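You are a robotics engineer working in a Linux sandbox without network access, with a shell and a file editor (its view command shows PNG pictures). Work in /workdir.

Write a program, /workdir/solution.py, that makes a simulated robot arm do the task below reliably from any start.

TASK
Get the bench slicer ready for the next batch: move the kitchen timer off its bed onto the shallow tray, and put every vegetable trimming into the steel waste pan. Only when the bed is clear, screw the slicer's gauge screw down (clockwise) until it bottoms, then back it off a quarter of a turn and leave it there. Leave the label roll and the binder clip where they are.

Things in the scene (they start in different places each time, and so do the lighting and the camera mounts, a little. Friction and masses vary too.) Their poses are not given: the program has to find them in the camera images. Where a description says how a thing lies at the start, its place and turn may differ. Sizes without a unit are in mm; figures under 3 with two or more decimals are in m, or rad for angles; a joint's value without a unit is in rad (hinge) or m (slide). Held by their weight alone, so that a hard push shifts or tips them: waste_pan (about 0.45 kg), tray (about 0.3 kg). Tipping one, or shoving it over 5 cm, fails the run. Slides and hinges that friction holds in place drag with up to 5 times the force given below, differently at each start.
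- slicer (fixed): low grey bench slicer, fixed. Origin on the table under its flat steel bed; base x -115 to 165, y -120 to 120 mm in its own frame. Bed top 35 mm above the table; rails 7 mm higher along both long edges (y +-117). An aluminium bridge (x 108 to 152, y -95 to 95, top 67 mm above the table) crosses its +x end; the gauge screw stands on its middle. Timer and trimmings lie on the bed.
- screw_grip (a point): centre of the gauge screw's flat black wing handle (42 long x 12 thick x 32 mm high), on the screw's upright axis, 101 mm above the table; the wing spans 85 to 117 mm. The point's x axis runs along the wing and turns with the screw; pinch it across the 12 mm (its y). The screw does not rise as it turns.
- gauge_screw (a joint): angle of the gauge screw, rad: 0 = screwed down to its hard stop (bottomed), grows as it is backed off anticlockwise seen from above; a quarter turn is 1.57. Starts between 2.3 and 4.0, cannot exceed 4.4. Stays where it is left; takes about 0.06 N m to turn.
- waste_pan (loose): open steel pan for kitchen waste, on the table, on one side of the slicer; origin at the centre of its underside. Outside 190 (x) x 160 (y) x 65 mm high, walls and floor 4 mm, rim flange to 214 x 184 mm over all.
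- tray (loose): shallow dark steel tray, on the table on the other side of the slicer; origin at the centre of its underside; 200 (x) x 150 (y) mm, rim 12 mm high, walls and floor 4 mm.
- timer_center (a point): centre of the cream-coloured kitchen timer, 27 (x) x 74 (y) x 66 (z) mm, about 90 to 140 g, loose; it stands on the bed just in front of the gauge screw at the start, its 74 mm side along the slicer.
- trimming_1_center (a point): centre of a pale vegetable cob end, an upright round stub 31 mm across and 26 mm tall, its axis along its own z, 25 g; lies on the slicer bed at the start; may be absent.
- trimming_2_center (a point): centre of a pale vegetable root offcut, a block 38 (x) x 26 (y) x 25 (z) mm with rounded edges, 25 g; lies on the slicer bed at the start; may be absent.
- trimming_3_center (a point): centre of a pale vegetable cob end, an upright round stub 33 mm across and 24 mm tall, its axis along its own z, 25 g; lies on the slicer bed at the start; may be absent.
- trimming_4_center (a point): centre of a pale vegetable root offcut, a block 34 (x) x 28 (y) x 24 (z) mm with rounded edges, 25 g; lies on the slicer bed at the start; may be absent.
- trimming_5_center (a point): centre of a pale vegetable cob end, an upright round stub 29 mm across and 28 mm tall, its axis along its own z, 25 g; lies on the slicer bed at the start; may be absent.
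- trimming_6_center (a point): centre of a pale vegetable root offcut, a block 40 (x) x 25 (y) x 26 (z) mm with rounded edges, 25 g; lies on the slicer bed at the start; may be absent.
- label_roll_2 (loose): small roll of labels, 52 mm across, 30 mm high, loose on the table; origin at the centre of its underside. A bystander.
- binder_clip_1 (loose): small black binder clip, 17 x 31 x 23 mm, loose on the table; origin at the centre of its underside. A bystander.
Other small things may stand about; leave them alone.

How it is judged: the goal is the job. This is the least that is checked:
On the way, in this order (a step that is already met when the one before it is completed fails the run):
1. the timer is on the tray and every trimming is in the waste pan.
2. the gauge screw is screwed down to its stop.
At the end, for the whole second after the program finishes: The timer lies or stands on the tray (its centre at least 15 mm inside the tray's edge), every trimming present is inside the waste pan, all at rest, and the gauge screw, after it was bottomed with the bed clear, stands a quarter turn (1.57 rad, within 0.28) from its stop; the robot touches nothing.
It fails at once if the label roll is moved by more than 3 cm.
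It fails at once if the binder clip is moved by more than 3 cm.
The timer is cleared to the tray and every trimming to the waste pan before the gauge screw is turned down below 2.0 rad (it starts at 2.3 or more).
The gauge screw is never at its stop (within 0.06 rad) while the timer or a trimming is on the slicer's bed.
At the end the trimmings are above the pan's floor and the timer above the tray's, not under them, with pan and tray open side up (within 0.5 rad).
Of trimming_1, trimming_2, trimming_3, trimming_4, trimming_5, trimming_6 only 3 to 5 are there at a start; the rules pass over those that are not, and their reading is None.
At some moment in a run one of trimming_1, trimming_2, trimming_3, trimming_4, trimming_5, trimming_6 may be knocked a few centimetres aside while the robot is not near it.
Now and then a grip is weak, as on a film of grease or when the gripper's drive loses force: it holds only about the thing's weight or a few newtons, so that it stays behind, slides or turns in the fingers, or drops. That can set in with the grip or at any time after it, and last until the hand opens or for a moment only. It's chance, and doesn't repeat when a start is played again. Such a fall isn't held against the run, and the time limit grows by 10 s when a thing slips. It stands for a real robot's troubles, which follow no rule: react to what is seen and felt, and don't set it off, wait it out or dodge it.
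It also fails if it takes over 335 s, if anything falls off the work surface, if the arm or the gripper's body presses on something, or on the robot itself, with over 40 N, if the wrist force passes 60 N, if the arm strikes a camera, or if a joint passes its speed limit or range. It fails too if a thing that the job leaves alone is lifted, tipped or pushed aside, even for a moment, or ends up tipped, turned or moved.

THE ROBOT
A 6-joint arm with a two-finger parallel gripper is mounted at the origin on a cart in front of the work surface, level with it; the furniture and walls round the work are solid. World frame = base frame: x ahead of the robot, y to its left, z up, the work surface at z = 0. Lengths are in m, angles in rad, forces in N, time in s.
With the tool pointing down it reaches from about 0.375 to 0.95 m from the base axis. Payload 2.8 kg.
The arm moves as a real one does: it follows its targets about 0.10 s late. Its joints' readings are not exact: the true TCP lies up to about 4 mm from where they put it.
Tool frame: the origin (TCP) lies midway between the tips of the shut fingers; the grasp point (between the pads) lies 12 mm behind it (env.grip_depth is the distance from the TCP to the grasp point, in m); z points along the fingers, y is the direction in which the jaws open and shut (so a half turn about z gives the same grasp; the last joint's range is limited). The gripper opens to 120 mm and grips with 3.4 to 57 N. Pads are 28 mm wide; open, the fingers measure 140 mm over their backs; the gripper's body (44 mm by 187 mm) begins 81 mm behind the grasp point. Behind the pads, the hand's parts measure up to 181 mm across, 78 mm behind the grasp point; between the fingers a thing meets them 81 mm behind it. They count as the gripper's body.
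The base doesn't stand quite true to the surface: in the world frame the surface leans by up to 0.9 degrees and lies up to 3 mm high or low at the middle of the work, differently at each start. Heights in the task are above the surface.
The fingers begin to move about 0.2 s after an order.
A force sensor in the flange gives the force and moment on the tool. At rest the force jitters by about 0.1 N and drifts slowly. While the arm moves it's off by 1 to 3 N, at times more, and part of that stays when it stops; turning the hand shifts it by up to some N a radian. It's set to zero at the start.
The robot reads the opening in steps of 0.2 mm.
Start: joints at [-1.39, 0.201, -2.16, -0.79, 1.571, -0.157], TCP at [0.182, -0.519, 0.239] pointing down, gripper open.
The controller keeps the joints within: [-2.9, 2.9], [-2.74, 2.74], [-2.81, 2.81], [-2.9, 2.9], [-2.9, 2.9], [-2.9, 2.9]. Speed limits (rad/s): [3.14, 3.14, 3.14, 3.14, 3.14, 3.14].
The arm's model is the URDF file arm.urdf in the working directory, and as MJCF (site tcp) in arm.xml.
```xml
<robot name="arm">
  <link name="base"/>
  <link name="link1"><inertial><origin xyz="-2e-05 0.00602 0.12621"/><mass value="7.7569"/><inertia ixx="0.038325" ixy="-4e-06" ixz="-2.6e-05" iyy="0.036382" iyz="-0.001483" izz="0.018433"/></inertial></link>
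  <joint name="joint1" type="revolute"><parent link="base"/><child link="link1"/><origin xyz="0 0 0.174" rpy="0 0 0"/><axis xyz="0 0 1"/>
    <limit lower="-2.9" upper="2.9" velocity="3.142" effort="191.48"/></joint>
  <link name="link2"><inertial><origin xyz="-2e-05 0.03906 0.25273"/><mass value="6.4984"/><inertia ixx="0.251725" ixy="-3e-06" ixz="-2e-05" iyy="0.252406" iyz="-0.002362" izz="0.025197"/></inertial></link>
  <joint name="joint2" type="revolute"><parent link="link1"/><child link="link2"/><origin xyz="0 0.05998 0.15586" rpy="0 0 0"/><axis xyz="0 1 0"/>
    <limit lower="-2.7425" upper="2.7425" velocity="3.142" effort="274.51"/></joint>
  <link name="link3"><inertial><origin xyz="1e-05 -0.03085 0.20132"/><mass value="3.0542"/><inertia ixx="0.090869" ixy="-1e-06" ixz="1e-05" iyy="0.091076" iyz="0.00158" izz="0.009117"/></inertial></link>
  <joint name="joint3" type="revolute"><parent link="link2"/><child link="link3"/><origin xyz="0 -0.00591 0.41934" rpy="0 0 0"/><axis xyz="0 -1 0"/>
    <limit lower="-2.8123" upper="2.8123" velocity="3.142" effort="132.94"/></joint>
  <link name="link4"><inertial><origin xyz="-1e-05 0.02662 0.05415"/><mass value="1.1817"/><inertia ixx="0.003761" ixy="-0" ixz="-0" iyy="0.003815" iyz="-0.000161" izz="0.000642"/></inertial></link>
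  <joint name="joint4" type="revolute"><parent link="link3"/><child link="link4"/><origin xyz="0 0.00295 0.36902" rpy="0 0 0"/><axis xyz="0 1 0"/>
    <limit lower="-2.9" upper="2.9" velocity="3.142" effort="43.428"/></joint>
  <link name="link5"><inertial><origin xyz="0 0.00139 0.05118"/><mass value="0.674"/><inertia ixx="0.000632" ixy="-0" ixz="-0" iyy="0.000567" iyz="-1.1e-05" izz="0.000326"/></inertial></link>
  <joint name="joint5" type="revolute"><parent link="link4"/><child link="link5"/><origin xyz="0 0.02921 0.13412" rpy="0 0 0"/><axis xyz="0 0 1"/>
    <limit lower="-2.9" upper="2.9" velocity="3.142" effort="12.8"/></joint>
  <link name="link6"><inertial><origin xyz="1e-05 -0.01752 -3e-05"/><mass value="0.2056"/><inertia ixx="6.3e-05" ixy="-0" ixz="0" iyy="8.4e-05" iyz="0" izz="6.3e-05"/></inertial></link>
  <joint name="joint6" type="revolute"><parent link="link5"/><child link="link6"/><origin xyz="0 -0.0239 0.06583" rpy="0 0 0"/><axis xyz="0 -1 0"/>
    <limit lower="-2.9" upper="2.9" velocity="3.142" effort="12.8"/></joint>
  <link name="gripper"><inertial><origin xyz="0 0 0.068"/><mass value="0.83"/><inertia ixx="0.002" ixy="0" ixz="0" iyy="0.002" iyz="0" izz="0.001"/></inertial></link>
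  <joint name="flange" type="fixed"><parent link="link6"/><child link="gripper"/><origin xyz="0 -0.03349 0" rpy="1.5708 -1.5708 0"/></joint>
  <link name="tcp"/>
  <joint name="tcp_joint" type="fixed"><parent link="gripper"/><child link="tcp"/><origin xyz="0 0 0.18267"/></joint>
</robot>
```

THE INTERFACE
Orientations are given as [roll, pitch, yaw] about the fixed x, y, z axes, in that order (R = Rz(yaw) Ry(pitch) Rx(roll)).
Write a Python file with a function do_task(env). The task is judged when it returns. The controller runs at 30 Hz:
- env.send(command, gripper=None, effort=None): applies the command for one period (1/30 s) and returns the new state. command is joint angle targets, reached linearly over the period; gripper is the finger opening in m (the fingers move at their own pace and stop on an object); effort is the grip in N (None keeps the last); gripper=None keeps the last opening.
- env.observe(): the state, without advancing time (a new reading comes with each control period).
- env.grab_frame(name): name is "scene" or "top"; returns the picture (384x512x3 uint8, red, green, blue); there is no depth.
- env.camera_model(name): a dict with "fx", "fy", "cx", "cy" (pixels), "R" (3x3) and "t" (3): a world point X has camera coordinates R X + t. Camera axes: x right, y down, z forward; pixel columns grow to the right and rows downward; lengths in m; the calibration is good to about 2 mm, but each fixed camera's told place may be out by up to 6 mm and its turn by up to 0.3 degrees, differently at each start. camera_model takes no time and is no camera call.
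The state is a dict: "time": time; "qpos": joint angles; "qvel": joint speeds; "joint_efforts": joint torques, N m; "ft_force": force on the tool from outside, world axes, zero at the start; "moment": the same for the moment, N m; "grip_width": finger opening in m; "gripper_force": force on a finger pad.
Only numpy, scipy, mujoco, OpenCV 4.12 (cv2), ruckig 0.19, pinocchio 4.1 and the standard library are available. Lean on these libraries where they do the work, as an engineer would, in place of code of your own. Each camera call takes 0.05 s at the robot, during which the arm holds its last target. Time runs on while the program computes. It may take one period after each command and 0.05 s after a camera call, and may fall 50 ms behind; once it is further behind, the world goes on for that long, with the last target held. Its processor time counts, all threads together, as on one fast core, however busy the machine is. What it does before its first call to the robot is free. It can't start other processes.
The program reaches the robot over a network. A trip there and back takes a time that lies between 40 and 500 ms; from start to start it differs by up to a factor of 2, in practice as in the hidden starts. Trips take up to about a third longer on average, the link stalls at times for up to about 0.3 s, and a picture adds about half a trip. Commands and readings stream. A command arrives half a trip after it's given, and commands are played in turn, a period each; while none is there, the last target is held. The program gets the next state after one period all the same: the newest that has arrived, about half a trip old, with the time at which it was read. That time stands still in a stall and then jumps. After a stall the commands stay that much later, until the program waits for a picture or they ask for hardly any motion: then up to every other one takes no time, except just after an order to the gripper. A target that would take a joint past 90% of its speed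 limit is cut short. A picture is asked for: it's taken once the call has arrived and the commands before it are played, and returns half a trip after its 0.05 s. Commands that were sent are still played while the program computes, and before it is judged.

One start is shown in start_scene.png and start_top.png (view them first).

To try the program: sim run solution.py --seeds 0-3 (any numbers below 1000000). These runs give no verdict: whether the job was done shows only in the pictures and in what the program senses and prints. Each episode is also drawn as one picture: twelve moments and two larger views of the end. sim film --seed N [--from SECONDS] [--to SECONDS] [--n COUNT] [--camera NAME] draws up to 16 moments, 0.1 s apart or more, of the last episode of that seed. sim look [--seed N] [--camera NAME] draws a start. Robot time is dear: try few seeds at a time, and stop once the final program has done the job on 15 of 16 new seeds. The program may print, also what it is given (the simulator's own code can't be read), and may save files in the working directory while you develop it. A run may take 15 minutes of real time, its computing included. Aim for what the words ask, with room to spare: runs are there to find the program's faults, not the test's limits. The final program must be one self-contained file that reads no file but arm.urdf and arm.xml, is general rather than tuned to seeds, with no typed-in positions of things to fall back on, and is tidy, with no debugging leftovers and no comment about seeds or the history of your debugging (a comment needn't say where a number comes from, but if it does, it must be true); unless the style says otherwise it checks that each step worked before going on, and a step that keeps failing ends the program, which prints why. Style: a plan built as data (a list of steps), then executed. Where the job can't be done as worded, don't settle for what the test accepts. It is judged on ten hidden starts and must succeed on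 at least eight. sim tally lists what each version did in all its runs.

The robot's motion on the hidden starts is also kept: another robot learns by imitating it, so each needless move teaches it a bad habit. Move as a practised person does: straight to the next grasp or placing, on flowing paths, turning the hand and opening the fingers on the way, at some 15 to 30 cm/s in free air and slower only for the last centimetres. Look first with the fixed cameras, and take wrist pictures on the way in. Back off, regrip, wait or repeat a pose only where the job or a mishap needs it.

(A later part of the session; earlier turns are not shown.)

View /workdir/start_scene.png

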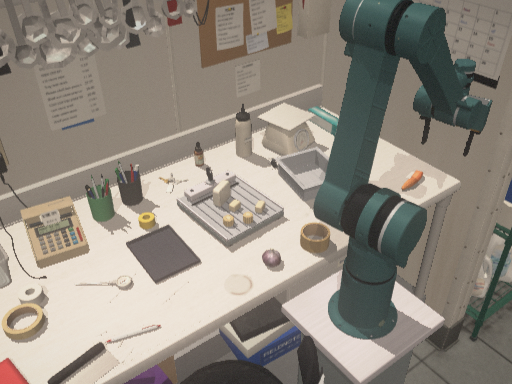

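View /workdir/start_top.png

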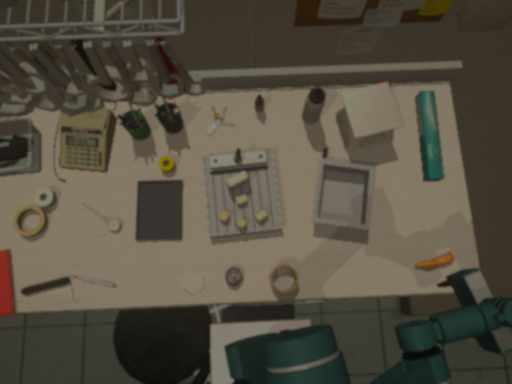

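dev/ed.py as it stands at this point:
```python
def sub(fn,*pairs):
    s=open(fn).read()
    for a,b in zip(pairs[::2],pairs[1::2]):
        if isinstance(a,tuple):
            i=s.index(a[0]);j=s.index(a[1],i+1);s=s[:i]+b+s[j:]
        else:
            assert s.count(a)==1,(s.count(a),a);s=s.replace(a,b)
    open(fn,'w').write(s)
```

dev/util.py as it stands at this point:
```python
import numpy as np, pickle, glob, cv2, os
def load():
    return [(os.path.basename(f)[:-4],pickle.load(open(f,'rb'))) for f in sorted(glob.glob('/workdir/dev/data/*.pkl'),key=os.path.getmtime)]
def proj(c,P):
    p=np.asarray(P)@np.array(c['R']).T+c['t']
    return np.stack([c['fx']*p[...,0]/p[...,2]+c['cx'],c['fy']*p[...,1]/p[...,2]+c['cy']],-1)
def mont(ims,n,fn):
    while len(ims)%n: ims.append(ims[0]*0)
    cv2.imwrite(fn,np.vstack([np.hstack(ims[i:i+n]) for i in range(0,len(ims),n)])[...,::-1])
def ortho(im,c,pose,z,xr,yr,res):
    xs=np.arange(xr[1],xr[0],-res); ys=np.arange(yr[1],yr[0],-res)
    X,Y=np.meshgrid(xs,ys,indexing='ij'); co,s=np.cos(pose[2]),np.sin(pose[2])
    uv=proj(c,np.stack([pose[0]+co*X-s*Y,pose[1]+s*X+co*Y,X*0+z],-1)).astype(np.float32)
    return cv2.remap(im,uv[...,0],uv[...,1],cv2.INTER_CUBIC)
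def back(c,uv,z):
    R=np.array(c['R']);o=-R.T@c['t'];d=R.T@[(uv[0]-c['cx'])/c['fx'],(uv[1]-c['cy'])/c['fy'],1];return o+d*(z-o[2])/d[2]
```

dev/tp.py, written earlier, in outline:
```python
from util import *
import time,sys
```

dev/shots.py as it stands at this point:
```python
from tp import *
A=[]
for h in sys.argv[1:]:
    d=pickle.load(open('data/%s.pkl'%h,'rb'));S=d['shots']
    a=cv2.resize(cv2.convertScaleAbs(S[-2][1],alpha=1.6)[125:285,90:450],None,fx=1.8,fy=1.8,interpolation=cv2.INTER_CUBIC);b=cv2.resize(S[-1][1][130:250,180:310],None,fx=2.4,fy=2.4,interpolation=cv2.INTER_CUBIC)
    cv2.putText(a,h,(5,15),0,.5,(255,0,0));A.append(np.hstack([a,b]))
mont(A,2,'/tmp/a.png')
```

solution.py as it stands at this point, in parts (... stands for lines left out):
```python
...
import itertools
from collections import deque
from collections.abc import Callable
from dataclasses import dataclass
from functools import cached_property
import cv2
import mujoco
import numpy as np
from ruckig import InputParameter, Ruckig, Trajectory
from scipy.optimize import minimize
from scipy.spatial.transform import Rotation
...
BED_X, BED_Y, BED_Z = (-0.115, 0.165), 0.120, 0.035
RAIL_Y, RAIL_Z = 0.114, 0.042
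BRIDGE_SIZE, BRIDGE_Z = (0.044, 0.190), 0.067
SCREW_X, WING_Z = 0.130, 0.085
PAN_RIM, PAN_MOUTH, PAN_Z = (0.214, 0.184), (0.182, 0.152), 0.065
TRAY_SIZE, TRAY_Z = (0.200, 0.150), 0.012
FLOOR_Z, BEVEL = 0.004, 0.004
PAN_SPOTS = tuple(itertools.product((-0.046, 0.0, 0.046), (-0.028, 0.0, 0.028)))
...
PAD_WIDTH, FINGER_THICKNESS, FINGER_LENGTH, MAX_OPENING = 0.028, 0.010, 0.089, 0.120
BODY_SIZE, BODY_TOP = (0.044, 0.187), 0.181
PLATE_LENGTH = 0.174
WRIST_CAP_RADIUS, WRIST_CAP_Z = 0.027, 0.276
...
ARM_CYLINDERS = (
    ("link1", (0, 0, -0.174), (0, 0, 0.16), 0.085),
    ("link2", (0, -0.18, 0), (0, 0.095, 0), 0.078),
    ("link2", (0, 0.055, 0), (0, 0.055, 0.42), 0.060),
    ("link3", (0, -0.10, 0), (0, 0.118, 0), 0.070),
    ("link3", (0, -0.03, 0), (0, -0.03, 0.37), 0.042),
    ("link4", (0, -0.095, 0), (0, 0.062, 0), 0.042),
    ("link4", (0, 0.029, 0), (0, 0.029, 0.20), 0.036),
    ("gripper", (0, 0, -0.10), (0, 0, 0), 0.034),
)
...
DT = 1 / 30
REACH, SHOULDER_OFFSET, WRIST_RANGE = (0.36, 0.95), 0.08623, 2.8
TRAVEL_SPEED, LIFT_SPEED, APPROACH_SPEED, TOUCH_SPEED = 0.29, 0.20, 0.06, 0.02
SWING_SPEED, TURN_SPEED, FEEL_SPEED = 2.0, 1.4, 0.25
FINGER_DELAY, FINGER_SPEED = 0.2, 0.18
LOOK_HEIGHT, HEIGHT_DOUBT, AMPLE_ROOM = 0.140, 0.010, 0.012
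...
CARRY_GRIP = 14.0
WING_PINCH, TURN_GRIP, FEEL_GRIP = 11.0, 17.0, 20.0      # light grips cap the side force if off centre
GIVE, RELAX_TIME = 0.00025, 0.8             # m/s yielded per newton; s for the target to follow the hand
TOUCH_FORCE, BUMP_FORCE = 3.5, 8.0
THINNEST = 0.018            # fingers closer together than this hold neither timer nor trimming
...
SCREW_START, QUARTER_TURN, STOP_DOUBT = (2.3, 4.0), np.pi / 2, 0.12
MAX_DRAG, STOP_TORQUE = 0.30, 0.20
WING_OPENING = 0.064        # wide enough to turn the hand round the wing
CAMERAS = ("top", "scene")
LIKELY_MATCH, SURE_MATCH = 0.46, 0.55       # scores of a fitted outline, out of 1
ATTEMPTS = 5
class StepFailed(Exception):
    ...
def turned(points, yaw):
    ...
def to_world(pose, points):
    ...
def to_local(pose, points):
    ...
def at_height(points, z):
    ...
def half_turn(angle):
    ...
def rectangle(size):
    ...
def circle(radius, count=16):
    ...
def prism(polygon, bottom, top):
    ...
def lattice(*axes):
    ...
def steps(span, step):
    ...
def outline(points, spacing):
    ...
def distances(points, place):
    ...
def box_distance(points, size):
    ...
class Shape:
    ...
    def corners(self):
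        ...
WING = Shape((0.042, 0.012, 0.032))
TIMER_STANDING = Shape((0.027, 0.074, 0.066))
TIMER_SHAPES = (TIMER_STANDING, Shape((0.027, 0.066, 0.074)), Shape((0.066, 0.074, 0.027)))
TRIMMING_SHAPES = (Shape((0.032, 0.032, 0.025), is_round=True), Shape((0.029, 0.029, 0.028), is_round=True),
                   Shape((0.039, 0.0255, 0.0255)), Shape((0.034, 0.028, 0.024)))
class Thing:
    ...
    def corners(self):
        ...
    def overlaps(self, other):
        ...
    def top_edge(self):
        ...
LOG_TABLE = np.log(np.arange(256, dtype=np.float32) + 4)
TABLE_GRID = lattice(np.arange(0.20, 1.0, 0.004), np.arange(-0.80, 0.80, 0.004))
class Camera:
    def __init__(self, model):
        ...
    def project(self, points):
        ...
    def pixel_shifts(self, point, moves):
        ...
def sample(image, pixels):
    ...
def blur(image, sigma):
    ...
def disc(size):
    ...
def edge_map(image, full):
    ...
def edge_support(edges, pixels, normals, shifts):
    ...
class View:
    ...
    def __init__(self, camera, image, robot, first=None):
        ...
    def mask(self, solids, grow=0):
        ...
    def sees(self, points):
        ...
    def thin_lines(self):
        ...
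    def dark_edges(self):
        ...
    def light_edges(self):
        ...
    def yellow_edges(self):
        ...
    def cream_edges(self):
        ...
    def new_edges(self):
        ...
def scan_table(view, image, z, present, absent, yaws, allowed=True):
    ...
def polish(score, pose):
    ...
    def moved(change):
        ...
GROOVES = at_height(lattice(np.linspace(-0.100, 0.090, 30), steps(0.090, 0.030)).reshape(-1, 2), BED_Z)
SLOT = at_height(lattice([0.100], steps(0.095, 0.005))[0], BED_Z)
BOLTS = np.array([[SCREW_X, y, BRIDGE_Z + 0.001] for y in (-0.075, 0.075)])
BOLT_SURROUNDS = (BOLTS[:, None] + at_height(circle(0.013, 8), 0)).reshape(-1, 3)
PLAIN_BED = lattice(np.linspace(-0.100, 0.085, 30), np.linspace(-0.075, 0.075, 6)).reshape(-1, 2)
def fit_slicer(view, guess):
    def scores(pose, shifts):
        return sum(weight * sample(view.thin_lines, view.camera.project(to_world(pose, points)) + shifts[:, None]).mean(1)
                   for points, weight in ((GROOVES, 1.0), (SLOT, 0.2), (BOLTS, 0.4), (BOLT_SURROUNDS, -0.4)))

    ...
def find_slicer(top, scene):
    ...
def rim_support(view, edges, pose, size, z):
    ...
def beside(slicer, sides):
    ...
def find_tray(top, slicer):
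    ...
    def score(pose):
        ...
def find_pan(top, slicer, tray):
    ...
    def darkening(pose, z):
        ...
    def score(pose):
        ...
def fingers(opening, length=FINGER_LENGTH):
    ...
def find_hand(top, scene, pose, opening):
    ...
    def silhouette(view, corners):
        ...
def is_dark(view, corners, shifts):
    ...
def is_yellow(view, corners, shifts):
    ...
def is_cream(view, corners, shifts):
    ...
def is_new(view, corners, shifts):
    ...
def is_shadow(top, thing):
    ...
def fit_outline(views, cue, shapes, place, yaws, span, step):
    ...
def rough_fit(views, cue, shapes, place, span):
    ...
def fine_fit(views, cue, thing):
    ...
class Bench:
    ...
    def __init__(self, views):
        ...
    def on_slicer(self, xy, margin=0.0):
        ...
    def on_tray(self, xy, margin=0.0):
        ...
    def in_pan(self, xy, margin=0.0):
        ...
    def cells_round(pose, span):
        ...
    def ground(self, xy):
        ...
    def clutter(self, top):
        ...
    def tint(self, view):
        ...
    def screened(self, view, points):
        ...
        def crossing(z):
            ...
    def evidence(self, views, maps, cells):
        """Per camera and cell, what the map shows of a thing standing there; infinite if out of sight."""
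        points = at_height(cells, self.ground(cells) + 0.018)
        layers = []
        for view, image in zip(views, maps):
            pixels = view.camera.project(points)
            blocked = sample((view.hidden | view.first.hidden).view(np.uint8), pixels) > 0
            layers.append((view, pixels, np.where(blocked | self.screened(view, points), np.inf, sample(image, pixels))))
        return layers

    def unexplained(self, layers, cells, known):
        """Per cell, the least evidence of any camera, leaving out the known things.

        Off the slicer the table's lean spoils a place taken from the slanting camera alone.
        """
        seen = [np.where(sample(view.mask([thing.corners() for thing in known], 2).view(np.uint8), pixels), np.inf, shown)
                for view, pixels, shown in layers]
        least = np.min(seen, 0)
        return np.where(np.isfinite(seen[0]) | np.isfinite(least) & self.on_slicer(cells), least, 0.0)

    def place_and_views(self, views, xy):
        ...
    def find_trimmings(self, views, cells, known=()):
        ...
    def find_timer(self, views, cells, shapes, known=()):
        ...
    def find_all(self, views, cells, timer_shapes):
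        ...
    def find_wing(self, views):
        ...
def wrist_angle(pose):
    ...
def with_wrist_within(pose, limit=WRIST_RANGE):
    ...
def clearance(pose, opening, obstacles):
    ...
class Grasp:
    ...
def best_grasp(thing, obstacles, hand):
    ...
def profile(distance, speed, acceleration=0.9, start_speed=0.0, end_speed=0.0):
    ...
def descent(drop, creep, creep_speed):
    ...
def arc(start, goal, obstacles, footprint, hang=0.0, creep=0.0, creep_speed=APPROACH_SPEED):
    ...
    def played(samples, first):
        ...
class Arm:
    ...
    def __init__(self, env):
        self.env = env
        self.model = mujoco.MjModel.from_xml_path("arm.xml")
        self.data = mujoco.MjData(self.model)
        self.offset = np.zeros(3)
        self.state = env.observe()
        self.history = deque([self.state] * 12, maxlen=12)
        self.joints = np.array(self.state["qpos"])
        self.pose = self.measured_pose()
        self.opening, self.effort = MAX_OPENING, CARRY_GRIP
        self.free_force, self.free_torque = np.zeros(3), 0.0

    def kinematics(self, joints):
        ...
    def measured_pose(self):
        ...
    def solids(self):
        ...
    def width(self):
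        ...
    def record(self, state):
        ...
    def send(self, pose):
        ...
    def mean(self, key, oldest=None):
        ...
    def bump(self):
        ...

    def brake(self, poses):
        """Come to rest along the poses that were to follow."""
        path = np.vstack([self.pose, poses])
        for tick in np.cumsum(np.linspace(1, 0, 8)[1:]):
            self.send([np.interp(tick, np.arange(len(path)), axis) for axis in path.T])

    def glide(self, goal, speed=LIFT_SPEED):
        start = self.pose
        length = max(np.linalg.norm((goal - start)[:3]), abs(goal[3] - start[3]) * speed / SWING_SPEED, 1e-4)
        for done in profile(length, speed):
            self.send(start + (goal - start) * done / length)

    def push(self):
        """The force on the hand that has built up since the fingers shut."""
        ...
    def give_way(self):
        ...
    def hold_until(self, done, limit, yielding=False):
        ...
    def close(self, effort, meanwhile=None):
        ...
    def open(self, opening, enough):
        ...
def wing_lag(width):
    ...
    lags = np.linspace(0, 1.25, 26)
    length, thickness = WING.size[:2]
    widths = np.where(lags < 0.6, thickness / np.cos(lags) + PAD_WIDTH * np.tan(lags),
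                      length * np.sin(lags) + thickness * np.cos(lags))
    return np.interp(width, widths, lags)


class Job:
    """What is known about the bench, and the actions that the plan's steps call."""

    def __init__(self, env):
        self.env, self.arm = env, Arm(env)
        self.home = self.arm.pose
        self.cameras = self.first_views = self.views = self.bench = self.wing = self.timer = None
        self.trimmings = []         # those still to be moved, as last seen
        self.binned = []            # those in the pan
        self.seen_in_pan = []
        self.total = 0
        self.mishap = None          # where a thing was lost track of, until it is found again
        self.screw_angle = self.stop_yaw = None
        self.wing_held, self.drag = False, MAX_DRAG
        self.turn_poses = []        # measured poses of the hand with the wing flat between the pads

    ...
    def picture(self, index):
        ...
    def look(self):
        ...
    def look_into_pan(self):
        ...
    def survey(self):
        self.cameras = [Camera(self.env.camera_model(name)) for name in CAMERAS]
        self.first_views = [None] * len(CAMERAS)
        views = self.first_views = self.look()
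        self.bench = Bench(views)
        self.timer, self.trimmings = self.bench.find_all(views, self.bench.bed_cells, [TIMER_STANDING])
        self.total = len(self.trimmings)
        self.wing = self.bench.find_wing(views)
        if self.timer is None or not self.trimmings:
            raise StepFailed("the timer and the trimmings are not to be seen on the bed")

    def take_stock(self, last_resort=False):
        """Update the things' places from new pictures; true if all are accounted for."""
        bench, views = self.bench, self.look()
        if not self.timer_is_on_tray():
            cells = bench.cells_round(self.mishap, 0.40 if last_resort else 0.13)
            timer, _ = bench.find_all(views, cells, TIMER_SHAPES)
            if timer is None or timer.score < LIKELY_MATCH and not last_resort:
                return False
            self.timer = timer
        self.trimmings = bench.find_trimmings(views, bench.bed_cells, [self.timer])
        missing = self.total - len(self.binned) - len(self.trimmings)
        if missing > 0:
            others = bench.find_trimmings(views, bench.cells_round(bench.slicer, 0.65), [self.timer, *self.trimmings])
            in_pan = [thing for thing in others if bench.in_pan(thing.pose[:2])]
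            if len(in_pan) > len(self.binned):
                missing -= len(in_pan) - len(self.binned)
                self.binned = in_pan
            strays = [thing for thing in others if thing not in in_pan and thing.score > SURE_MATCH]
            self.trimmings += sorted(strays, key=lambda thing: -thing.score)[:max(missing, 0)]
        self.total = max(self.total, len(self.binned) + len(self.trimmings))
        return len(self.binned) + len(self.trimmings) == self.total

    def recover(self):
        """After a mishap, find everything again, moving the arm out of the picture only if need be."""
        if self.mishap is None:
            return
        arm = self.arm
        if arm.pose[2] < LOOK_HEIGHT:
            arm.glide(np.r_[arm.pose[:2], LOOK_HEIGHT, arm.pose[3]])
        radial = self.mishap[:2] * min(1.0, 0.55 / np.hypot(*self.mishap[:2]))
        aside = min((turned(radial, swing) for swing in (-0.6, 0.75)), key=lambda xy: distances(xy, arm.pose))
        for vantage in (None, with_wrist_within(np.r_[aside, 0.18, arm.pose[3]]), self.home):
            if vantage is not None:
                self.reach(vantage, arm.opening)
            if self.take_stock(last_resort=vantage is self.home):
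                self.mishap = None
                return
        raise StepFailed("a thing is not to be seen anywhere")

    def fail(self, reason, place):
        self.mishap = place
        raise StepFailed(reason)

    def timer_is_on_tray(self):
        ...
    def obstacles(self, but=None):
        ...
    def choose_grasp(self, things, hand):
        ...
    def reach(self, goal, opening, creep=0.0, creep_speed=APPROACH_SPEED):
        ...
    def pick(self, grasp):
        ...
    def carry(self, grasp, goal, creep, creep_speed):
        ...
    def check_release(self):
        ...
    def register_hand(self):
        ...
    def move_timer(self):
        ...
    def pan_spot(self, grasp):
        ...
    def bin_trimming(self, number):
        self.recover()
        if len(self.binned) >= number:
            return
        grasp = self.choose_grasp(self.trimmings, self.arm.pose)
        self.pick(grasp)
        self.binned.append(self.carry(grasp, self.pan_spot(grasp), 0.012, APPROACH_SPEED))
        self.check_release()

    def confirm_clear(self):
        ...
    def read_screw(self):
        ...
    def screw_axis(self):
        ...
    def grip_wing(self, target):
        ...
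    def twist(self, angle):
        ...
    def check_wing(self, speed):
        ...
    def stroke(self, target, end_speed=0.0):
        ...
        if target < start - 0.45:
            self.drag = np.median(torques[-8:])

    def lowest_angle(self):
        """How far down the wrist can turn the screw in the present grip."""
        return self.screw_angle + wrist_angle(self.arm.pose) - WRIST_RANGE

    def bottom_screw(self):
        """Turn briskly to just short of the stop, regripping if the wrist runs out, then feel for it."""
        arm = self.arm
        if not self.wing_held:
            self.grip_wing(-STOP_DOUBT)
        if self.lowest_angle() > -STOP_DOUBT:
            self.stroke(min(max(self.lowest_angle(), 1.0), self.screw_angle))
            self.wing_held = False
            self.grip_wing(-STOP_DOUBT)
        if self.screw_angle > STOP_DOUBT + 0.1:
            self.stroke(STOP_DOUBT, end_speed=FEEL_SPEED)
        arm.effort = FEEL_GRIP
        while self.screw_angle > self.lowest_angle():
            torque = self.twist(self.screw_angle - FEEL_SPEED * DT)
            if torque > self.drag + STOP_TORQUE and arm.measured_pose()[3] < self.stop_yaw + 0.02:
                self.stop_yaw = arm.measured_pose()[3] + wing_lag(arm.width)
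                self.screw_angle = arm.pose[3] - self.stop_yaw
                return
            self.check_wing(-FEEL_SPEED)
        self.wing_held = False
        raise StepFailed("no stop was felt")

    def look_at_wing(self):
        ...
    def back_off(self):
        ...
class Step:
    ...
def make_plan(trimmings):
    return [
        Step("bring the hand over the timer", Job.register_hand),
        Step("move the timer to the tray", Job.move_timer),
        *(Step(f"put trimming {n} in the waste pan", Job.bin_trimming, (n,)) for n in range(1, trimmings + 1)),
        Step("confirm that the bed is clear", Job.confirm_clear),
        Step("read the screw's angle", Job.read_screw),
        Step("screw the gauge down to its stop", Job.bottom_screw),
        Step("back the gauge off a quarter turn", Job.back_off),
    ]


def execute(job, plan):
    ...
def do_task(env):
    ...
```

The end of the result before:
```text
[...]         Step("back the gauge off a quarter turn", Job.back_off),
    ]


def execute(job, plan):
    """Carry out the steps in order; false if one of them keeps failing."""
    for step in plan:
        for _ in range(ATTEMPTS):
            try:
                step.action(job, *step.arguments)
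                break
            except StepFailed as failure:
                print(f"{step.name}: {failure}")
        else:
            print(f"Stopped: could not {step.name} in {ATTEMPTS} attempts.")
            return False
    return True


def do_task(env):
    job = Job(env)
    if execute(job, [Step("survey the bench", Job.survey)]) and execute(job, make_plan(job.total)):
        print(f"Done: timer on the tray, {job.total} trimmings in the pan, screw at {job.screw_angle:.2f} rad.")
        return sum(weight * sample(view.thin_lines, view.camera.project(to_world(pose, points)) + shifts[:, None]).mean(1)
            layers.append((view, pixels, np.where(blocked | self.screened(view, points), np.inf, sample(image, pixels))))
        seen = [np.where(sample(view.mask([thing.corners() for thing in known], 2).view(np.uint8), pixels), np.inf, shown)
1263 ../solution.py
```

```bash
cd /workdir/dev; python3 - <<'E'
from ed import sub
sub('../solution.py',"        self.total = len(self.trimmings)\n","        self.total = count_sure(self.trimmings)\n","or not self.trimmings:","or not self.total:",
"timer, _ = bench.find_all","timer, self.trimmings = bench.find_all",
"            self.timer = timer\n","            self.timer = timer\n            if not self.timer_is_on_tray():\n                return True         # it may be hiding a trimming, so those are counted once it is away\n",
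'''len(self.binned) + len(self.trimmings))
        return len(self.binned) + len(self.trimmings) == self.total
''','''len(self.binned) + count_sure(self.trimmings))
        return self.missing() == 0

    def missing(self):
        return max(0, self.total - len(self.binned) - len(self.trimmings))
''',"        missing = self.total - len(self.binned) - len(self.trimmings)\n        if missing > 0:","        if self.missing():","                missing -= len(in_pan) - len(self.binned)\n","",
"sorted(strays, key=lambda thing: -thing.score)[:max(missing, 0)]","best_matches(strays, self.missing())",
"self.choose_grasp(self.trimmings, self","self.choose_grasp(best_matches(self.trimmings, self.total - len(self.binned)), self",
"class Job:",'''def count_sure(things):
    return sum(1 for thing in things if thing.score > SURE_MATCH)


def best_matches(things, count):
    return sorted(things, key=lambda thing: -thing.score)[:count]


class Job:''','''            if self.take_stock(last_resort=vantage is self.home):
                self.mishap = None
                return
        raise StepFailed("a thing is not to be seen anywhere")
''','''            if self.take_stock(last_resort=vantage is self.home):
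                break
        else:
            if not (self.timer_is_on_tray() and self.missing() == 1 and self.bench.in_pan(self.mishap[:2], -0.03)):
                raise StepFailed("a thing is not to be seen anywhere")
            print("A trimming that fell over the pan is nowhere outside it; it is taken to be inside.")
            self.binned.append(Thing(TRIMMING_SHAPES[0], np.r_[self.mishap[:2], FLOOR_Z, 0.0]))
        self.mishap = None
''',
'''        return sum(weight * sample(view.thin_lines, view.camera.project(to_world(pose, points)) + shifts[:, None]).mean(1)
                   for points, weight in ((GROOVES, 1.0), (SLOT, 0.2), (BOLTS, 0.4), (BOLT_SURROUNDS, -0.4)))
''','''        total = 0
        for points, weight in ((GROOVES, 1.0), (SLOT, 0.2), (BOLTS, 0.4), (BOLT_SURROUNDS, -0.4)):
            pixels = view.camera.project(to_world(pose, points))
            total += weight * sample(view.thin_lines, pixels + shifts[:, None]).mean(1)
        return total
''','''            layers.append((view, pixels, np.where(blocked | self.screened(view, points), np.inf, sample(image, pixels))))''',
'''            blocked |= self.screened(view, points)
            layers.append((view, pixels, np.where(blocked, np.inf, sample(image, pixels))))''',
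'''        seen = [np.where(sample(view.mask([thing.corners() for thing in known], 2)''','''        solids = [thing.corners() for thing in known]
        seen = [np.where(sample(view.mask(solids, grow=2)''',
"    def glide(self, goal, speed=LIFT_SPEED):\n        start = self.pose\n","    def glide(self, goal):\n        start, speed = self.pose, LIFT_SPEED\n",
"        self.offset = np.zeros(3)\n","        self.offset = np.zeros(3)           # from where the joints put the hand to where the cameras see it\n",
"        self.screw_angle = self.stop_yaw = None\n","        self.screw_angle = None\n        self.stop_yaw = None        # the hand's yaw, in its present grip, with the screw at its stop\n",
"        self.seen_in_pan = []\n","        self.seen_in_pan = []       # what the last look into the pan showed\n")
E
cd ..; cat solution.py dev/wrap.txt > dev/rec.py; sim run dev/rec.py --seeds 12-15 | grep -v drawn; sed -n 1,75p solution.py
```

```text
seed 12: ran (50.96 s, 2.09 s of it while the program computed)
  peaks (forces smoothed over 0.04 s; joint_speed as a share of its limit): {'wrist_N': 19.59, 'joint_speed': 0.63}
  printed:
    4.5 n 4 offset [ 3.5  1.5 -0.5]
    6.1 w74/74 r12 p0/0 dz6; 12.4 w35/34 r12 p0/0 dz-0; 18.1 w31/32 r12 p1/1 dz-0; 24.4 w33/32 r12 p2/2 dz-0; 30.6 w29/29 r12 p3/3 dz0;
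    34.0 screw 3.49 46.1 stop -0.005 give [ 1.2 -0.5]
    Done: timer on the tray, 4 trimmings in the pan, screw at 1.56 rad.
    ID 258e97
seed 13: ran (37.82 s, 1.26 s of it while the program computed)
  peaks (forces smoothed over 0.04 s; joint_speed as a share of its limit): {'wrist_N': 26.42, 'joint_speed': 0.6}
  printed:
    4.3 n 3 offset [3.  2.8 3.8]
    5.9 w74/74 r12 p0/0 dz7; 12.2 w28/28 r12 p0/0 dz-0; 17.7 w25/26 r12 p1/1 dz-0; 23.4 w31/29 r12 p1/2 dz-0;
    26.2 screw 2.62 33.2 stop -0.008 give [-2.6 -0.5]
    Done: timer on the tray, 3 trimmings in the pan, screw at 1.58 rad.
    ID fccd3d
seed 14: ran (50.93 s, 1.56 s of it while the program computed)
  peaks (forces smoothed over 0.04 s; joint_speed as a share of its limit): {'wrist_N': 37.43, 'joint_speed': 0.63}
  printed:
    4.5 n 4 offset [-2.  11.   6.3]
    6.1 w74/74 r12 p0/0 dz9; 12.7 w28/28 r12 p0/0 dz-0; 18.4 w33/32 r12 p1/1 dz-0; 24.1 w31/32 r12 p2/2 dz-0; 30.2 w29/32 r12 p3/3 dz-0;
    33.2 screw 3.44 45.9 stop -0.007 give [-6.   1.1]
    Done: timer on the tray, 4 trimmings in the pan, screw at 1.52 rad.
    ID 2c90c7
seed 15: ran (50.16 s, 1.26 s of it while the program computed)
  peaks (forces smoothed over 0.04 s; joint_speed as a share of its limit): {'wrist_N': 22.48, 'joint_speed': 0.63}
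  printed:
    4.4 n 4 offset [-3.   3.8  2.8]
    6.0 w75/74 r12 p0/0 dz0; 13.7 w31/32 r12 p0/0 dz-0; 19.0 w25/26 r12 p1/1 dz-0; 24.5 w29/29 r12 p0/2 dz-0; 30.5 w38/39 r12 p2/3 dz-0;
    33.7 screw 3.63 45.5 stop 0.000 give [ 2.  -1.9]
    Done: timer on the tray, 4 trimmings in the pan, screw at 1.54 rad.
    ID ca7f5a
4 run
"""Clear the bench slicer's bed, then set its gauge screw a quarter turn off its stop.

Both fixed cameras are registered to the slicer's markings, and the arm is registered to
the cameras by one look at the hand.  Things are found by fitting their known outlines to
the pictures.  The job itself is the list of steps that make_plan returns.

A pose is [x, y, z, yaw]: for a thing, of the middle of its underside; for the hand, which
always points down, of the fingertips.
"""
import itertools
from collections import deque
from collections.abc import Callable
from dataclasses import dataclass
from functools import cached_property

import cv2
import mujoco
import numpy as np
from ruckig import InputParameter, Ruckig, Trajectory
from scipy.optimize import minimize
from scipy.spatial.transform import Rotation

cv2.setNumThreads(1)

# Sizes of things (m).
BED_X, BED_Y, BED_Z = (-0.115, 0.165), 0.120, 0.035
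RAIL_Y, RAIL_Z = 0.114, 0.042
BRIDGE_SIZE, BRIDGE_Z = (0.044, 0.190), 0.067
SCREW_X, WING_Z = 0.130, 0.085
PAN_RIM, PAN_MOUTH, PAN_Z = (0.214, 0.184), (0.182, 0.152), 0.065
TRAY_SIZE, TRAY_Z = (0.200, 0.150), 0.012
FLOOR_Z, BEVEL = 0.004, 0.004
PAN_SPOTS = tuple(itertools.product((-0.046, 0.0, 0.046), (-0.028, 0.0, 0.028)))

# The hand (m).
PAD_WIDTH, FINGER_THICKNESS, FINGER_LENGTH, MAX_OPENING = 0.028, 0.010, 0.089, 0.120
BODY_SIZE, BODY_TOP = (0.044, 0.187), 0.181
PLATE_LENGTH = 0.174
WRIST_CAP_RADIUS, WRIST_CAP_Z = 0.027, 0.276

# Cylinders that enclose the arm, for masking it in the pictures: body, end points in its frame, radius.
ARM_CYLINDERS = (
    ("link1", (0, 0, -0.174), (0, 0, 0.16), 0.085),
    ("link2", (0, -0.18, 0), (0, 0.095, 0), 0.078),
    ("link2", (0, 0.055, 0), (0, 0.055, 0.42), 0.060),
    ("link3", (0, -0.10, 0), (0, 0.118, 0), 0.070),
    ("link3", (0, -0.03, 0), (0, -0.03, 0.37), 0.042),
    ("link4", (0, -0.095, 0), (0, 0.062, 0), 0.042),
    ("link4", (0, 0.029, 0), (0, 0.029, 0.20), 0.036),
    ("gripper", (0, 0, -0.10), (0, 0, 0), 0.034),
)

# Motion (m, rad, s).
DT = 1 / 30
REACH, SHOULDER_OFFSET, WRIST_RANGE = (0.36, 0.95), 0.08623, 2.8
TRAVEL_SPEED, LIFT_SPEED, APPROACH_SPEED, TOUCH_SPEED = 0.29, 0.20, 0.06, 0.02
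SWING_SPEED, TURN_SPEED, FEEL_SPEED = 2.0, 1.4, 0.25
FINGER_DELAY, FINGER_SPEED = 0.2, 0.18
LOOK_HEIGHT, HEIGHT_DOUBT, AMPLE_ROOM = 0.140, 0.010, 0.012

# Grip and touch (N, m).
CARRY_GRIP = 14.0
WING_PINCH, TURN_GRIP, FEEL_GRIP = 11.0, 17.0, 20.0      # light grips cap the side force if off centre
GIVE, RELAX_TIME = 0.00025, 0.8             # m/s yielded per newton; s for the target to follow the hand
TOUCH_FORCE, BUMP_FORCE = 3.5, 8.0
THINNEST = 0.018            # fingers closer together than this hold neither timer nor trimming

# The screw (rad, N m, m).
SCREW_START, QUARTER_TURN, STOP_DOUBT = (2.3, 4.0), np.pi / 2, 0.12
MAX_DRAG, STOP_TORQUE = 0.30, 0.20
WING_OPENING = 0.064        # wide enough to turn the hand round the wing

CAMERAS = ("top", "scene")
LIKELY_MATCH, SURE_MATCH = 0.46, 0.55       # scores of a fitted outline, out of 1
ATTEMPTS = 5
```

```bash
cd /workdir/dev; cat > pauses.py <<'E'
from util import *
import sys
for h in sys.argv[1:]:
    L=pickle.load(open('data/%s.pkl'%h,'rb'))['log'];t=np.array([l[2]['time'] for l in L]);mv=np.array([np.abs(l[2]['qvel']).max()>.02 for l in L]);tm=np.r_[0,t[mv]];g=np.diff(tm)
    print(h,['%.0f:%.2f'%x for x in zip(tm[:-1][g>.35],g[g>.35])])
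E
python3 pauses.py 258e97 fccd3d 2c90c7 ca7f5a; python3 shots.py 258e97 fccd3d 2c90c7 ca7f5a; cp /tmp/a.png /tmp/b.png
sed -e "s/HS\['g'\] in WEAK/weak(job)/" -e "s/a.pose\[2\]>.09/a.pose[2]>.112/" hook.txt > hook2.txt; cat >> hook2.txt <<'E'
DROPS=[('T',-1)];W={}
def weak(job):
    if PH[-1]=='bottom_screw' and job.screw_angle<.15: W.setdefault('a',HS['g'])
    if PH[-1]=='back_off' and job.screw_angle>.5: W.setdefault('b',HS['g'])
    return HS['g'] in W.values()
E
cd ..; cat solution.py dev/wrap.txt dev/hook2.txt > dev/inj.py; sim run dev/inj.py --seeds 2,3,15 | grep -v drawn; cd dev; python3 shots.py d0a78c 893ebb ca7f5a
```

View /tmp/b.png

View /tmp/a.png

```text
258e97 ['0:1.17', '4:0.78', '6:0.63', '9:0.44', '12:0.64', '15:0.75', '18:0.81', '21:0.77', '24:0.84', '27:0.75', '30:0.87', '34:2.25']
fccd3d ['0:1.18', '4:0.58', '9:0.55', '12:0.43', '14:0.92', '17:0.98', '20:0.80', '23:1.17', '26:1.53', '30:0.43']
2c90c7 ['0:1.32', '4:0.76', '6:0.36', '9:0.60', '13:0.40', '15:0.86', '18:1.02', '21:1.02', '24:0.44', '24:0.43', '26:0.87', '30:0.54', '30:0.37', '33:1.62']
ca7f5a ['0:1.21', '4:0.64', '6:0.40', '7:0.38', '10:0.71', '14:0.47', '16:0.83', '18:0.42', '19:0.40', '21:0.79', '24:0.79', '27:0.76', '30:0.86', '33:1.14', '41:0.43', '44:0.39']
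seed 2: ran (69.83 s, 3.43 s of it while the program computed)
  peaks (forces smoothed over 0.04 s; joint_speed as a share of its limit): {'wrist_N': 25.89, 'joint_speed': 0.48}
  printed:
    4.5 n 5 offset [1.2 7.2 2.5]
    move the timer to the tray: the thing slipped out of the fingers
    move the timer to the tray: the thing slipped out of the fingers
    6.1 w75/74 r12 p0/0 11.2 w74/74 r9 p0/0 15.6 w76/74 r9 p0/0 dz13; 22.4 w31/32 r12 p0/0 dz-0; 29.3 w29/29 r12 p1/1 dz-0; 35.8 w38/39 r12 p2/2 dz-0; 42.5 w40/39 r12 p3/3 dz-0; 49.8 w33/32 r12 p4/4 dz-0;
    53.3 screw 2.69 screw the gauge down to its stop: the wing turned in the fingers
    64.9 stop -0.008 give [0.  0.5]
    Done: timer on the tray, 5 trimmings in the pan, screw at 1.57 rad.
    ID d0a78c
seed 3: ran (64.69 s, 3.14 s of it while the program computed)
  peaks (forces smoothed over 0.04 s; joint_speed as a share of its limit): {'wrist_N': 33.49, 'joint_speed': 0.63}
  printed:
    4.3 n 4 offset [0.8 0.  7.5]
    move the timer to the tray: the thing slipped out of the fingers
    5.9 w74/74 r12 p0/0 11.3 w74/74 r12 p0/0 dz11; 17.7 w26/26 r12 p0/0 dz-0; 24.1 w33/32 r12 p1/1 dz-0; 30.7 w34/34 r12 p2/2 dz-0; 37.3 w31/32 r12 p3/3 dz-0;
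    41.0 screw 3.75 screw the gauge down to its stop: the wing turned in the fingers
    57.4 stop 0.000 give [-2.5  1.2]
    back the gauge off a quarter turn: the wing turned in the fingers
    Done: timer on the tray, 4 trimmings in the pan, screw at 1.50 rad.
    ID 893ebb
seed 15: ran (71.44 s, 4.62 s of it while the program computed)
  peaks (forces smoothed over 0.04 s; joint_speed as a share of its limit): {'wrist_N': 21.07, 'joint_speed': 0.63}
  printed:
    4.5 n 4 offset [-3.   3.8  2.8]
    move the timer to the tray: the thing slipped out of the fingers
    move the timer to the tray: a thing is not to be seen anywhere
    6.1 w75/74 r12 p0/0 23.8 w74/66 r12 p0/0 dz5; 31.7 w31/32 r12 p0/0 dz-0; 37.1 w25/26 r12 p1/1 dz-0; 42.9 w29/29 r12 p1/2 dz-0; 48.9 w38/34 r12 p2/3 dz-0;
    52.1 screw 3.63 screw the gauge down to its stop: the wing turned in the fingers
    66.7 stop -0.012 give [ 0.5 -1.8]
    Done: timer on the tray, 4 trimmings in the pan, screw at 1.55 rad.
    ID ca7f5a
3 run
```

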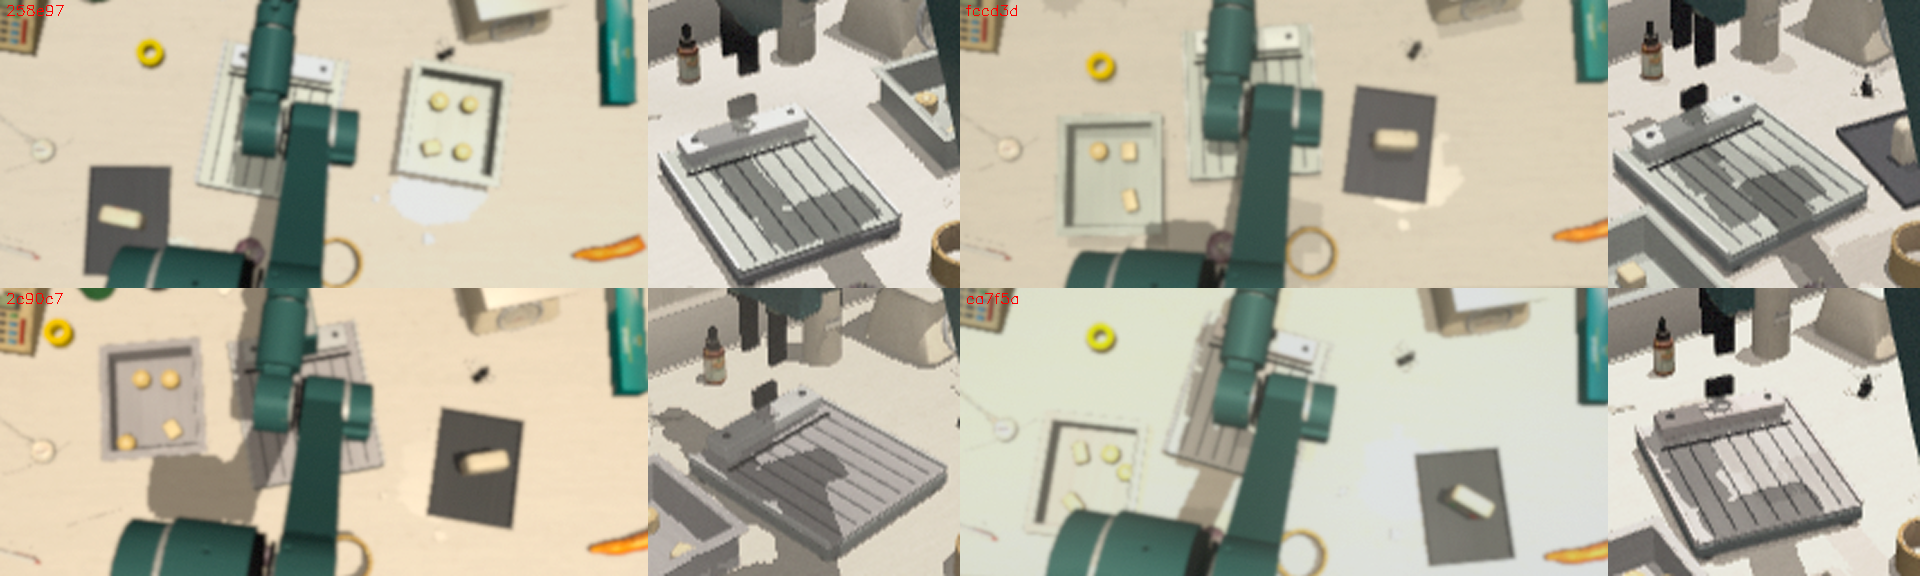

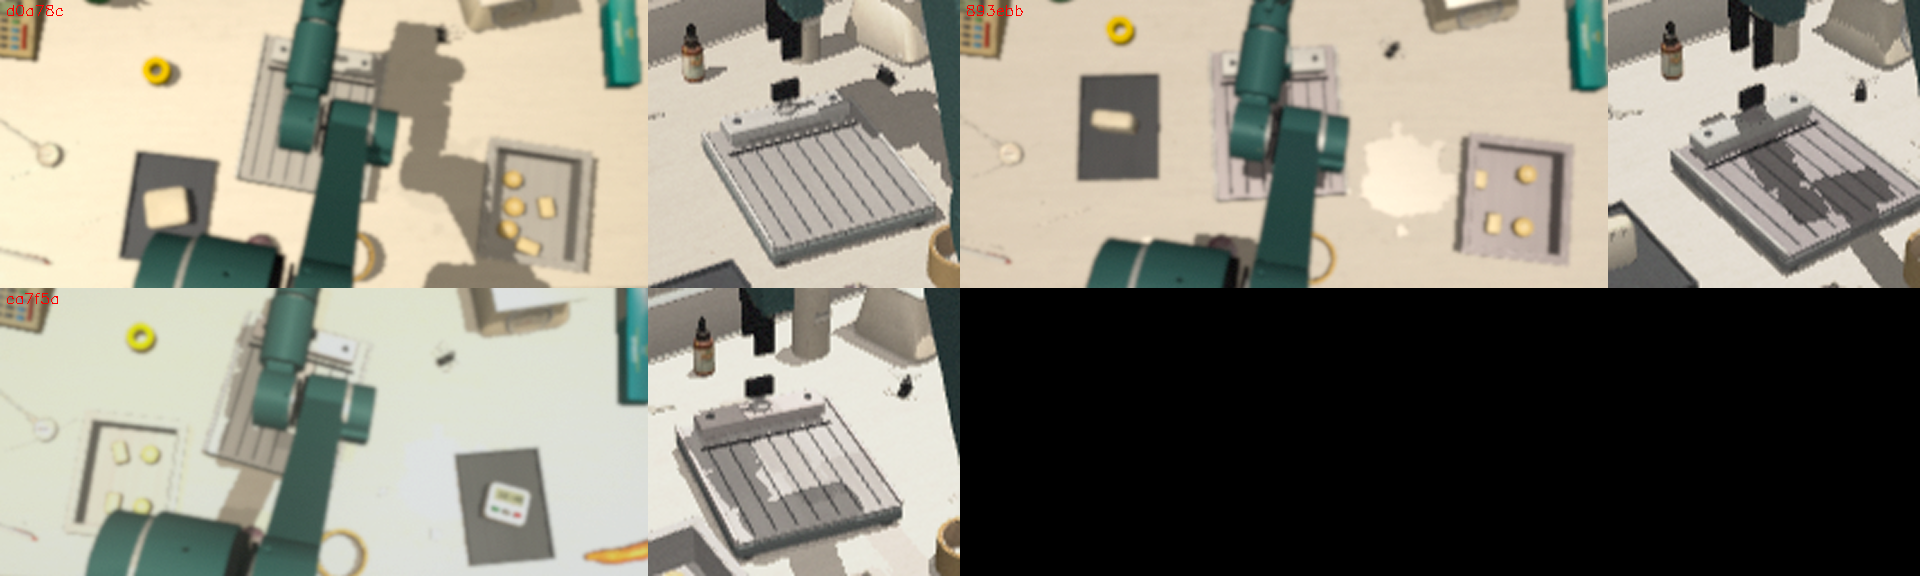

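```bash
cd /workdir/dev; cat > t4.py <<'E'
from tp import *
A=[]
for f,t0,t1 in(('data/ca7f5a',7,22),('data/d0a78c',7,15),('data/893ebb',7,11),('keep/0a870d',7,15),('keep/53dba2',7,11),('keep/81d553',7,11),('data/0a870d',7,13),('data/807a55',7,13),('data/17de30',7,13),('data/81d553',7,13)):
    d=pickle.load(open(f+'.pkl','rb'));C=dict((n,Camera(d['cam'][n])) for n in CAMERAS);S=d['shots']
    def view(s,first=None):
        class E: observe=staticmethod(lambda:s[3])
        os.chdir('..');a=Arm(E);os.chdir('dev');a.offset=(s[2]-a.pose)[:3]
        return View(C[s[0]],s[1],a.solids(),first)
    F=[view(s) for s in S[:2]];b=Bench(F);L=[l for l in d['log'] if l[3]=='carry'];k=np.argmax([l[2]['grip_width']<.02 for l in L]);m=L[max(0,k-12)][0]
    for i in range(len(S)-1):
        if S[i+1][0]!='scene' or not t0<=S[i][3]['time']<=t1: continue
        V=[view(s,x) for s,x in zip(S[i:i+2],F)];t=time.process_time();tm,tr=b.find_all(V,b.cells_round(m,.13),TIMER_SHAPES)
        print(f,'%.1f cpu %.1f'%(S[i][3]['time'],time.process_time()-t),tm and (tm.pose.round(3),tm.shape.size,'%.2f'%tm.score),len(tr))
        for v,s,g in zip(V,S[i:i+2],(1.6,1)):
            u,w=v.camera.project(np.r_[m[:2],.03]).astype(int);A.append(draw(cv2.convertScaleAbs(s[1],alpha=g),v.camera,[tm.corners()] if tm else [],3,np.array([u-38,w-38,u+38,w+38])))
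mont(A,8,'/tmp/a.png')
E
python3 t4.py
```

View /tmp/a.png

```text
data/ca7f5a 8.5 cpu 0.7 (array([0.607, 0.039, 0.035, 1.349]), (0.066, 0.074, 0.027), '0.36') 4
data/ca7f5a 10.6 cpu 0.9 None 4
data/ca7f5a 13.0 cpu 0.1 None 4
data/ca7f5a 14.1 cpu 0.1 None 4
data/ca7f5a 16.5 cpu 0.7 None 4
data/ca7f5a 18.8 cpu 0.1 (array([0.607, 0.039, 0.035, 1.349]), (0.066, 0.074, 0.027), '0.35') 4
data/d0a78c 8.2 cpu 0.5 (array([ 0.577, -0.033,  0.035,  0.182]), (0.066, 0.074, 0.027), '0.75') 5
data/d0a78c 12.4 cpu 0.2 (array([ 0.576, -0.035,  0.035,  0.08 ]), (0.066, 0.074, 0.027), '0.61') 5
data/893ebb 8.0 cpu 0.8 (array([ 0.563, -0.002,  0.035, -0.12 ]), (0.027, 0.074, 0.066), '0.80') 4
keep/0a870d 9.2 cpu 1.0 (array([ 0.526, -0.057,  0.035,  2.698]), (0.027, 0.074, 0.066), '0.69') 3
keep/0a870d 14.8 cpu 0.3 (array([ 0.526, -0.057,  0.035,  2.698]), (0.027, 0.074, 0.066), '0.69') 3
keep/53dba2 8.5 cpu 0.7 (array([0.541, 0.095, 0.035, 0.564]), (0.027, 0.066, 0.074), '0.78') 3
keep/81d553 8.5 cpu 1.1 (array([ 0.559, -0.225,  0.   ,  3.   ]), (0.027, 0.066, 0.074), '0.51') 3
data/0a870d 9.4 cpu 1.2 (array([ 0.563, -0.144,  0.   ,  1.753]), (0.066, 0.074, 0.027), '0.49') 3
data/0a870d 12.6 cpu 1.0 (array([ 0.563, -0.143,  0.   ,  1.753]), (0.066, 0.074, 0.027), '0.50') 3
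data/807a55 8.7 cpu 1.2 (array([0.566, 0.198, 0.   , 0.   ]), (0.027, 0.066, 0.074), '0.54') 4
data/807a55 11.8 cpu 0.7 (array([0.566, 0.198, 0.   , 0.   ]), (0.027, 0.066, 0.074), '0.57') 4
data/17de30 8.7 cpu 0.8 (array([ 0.475, -0.155,  0.004,  0.785]), (0.027, 0.066, 0.074), '0.37') 5
data/17de30 11.5 cpu 1.2 (array([ 0.53 , -0.231,  0.004,  2.356]), (0.066, 0.074, 0.027), '0.71') 5
data/81d553 8.7 cpu 1.0 None 3
data/81d553 11.9 cpu 1.1 (array([ 0.573, -0.287,  0.004,  0.484]), (0.027, 0.066, 0.074), '0.76') 3
```

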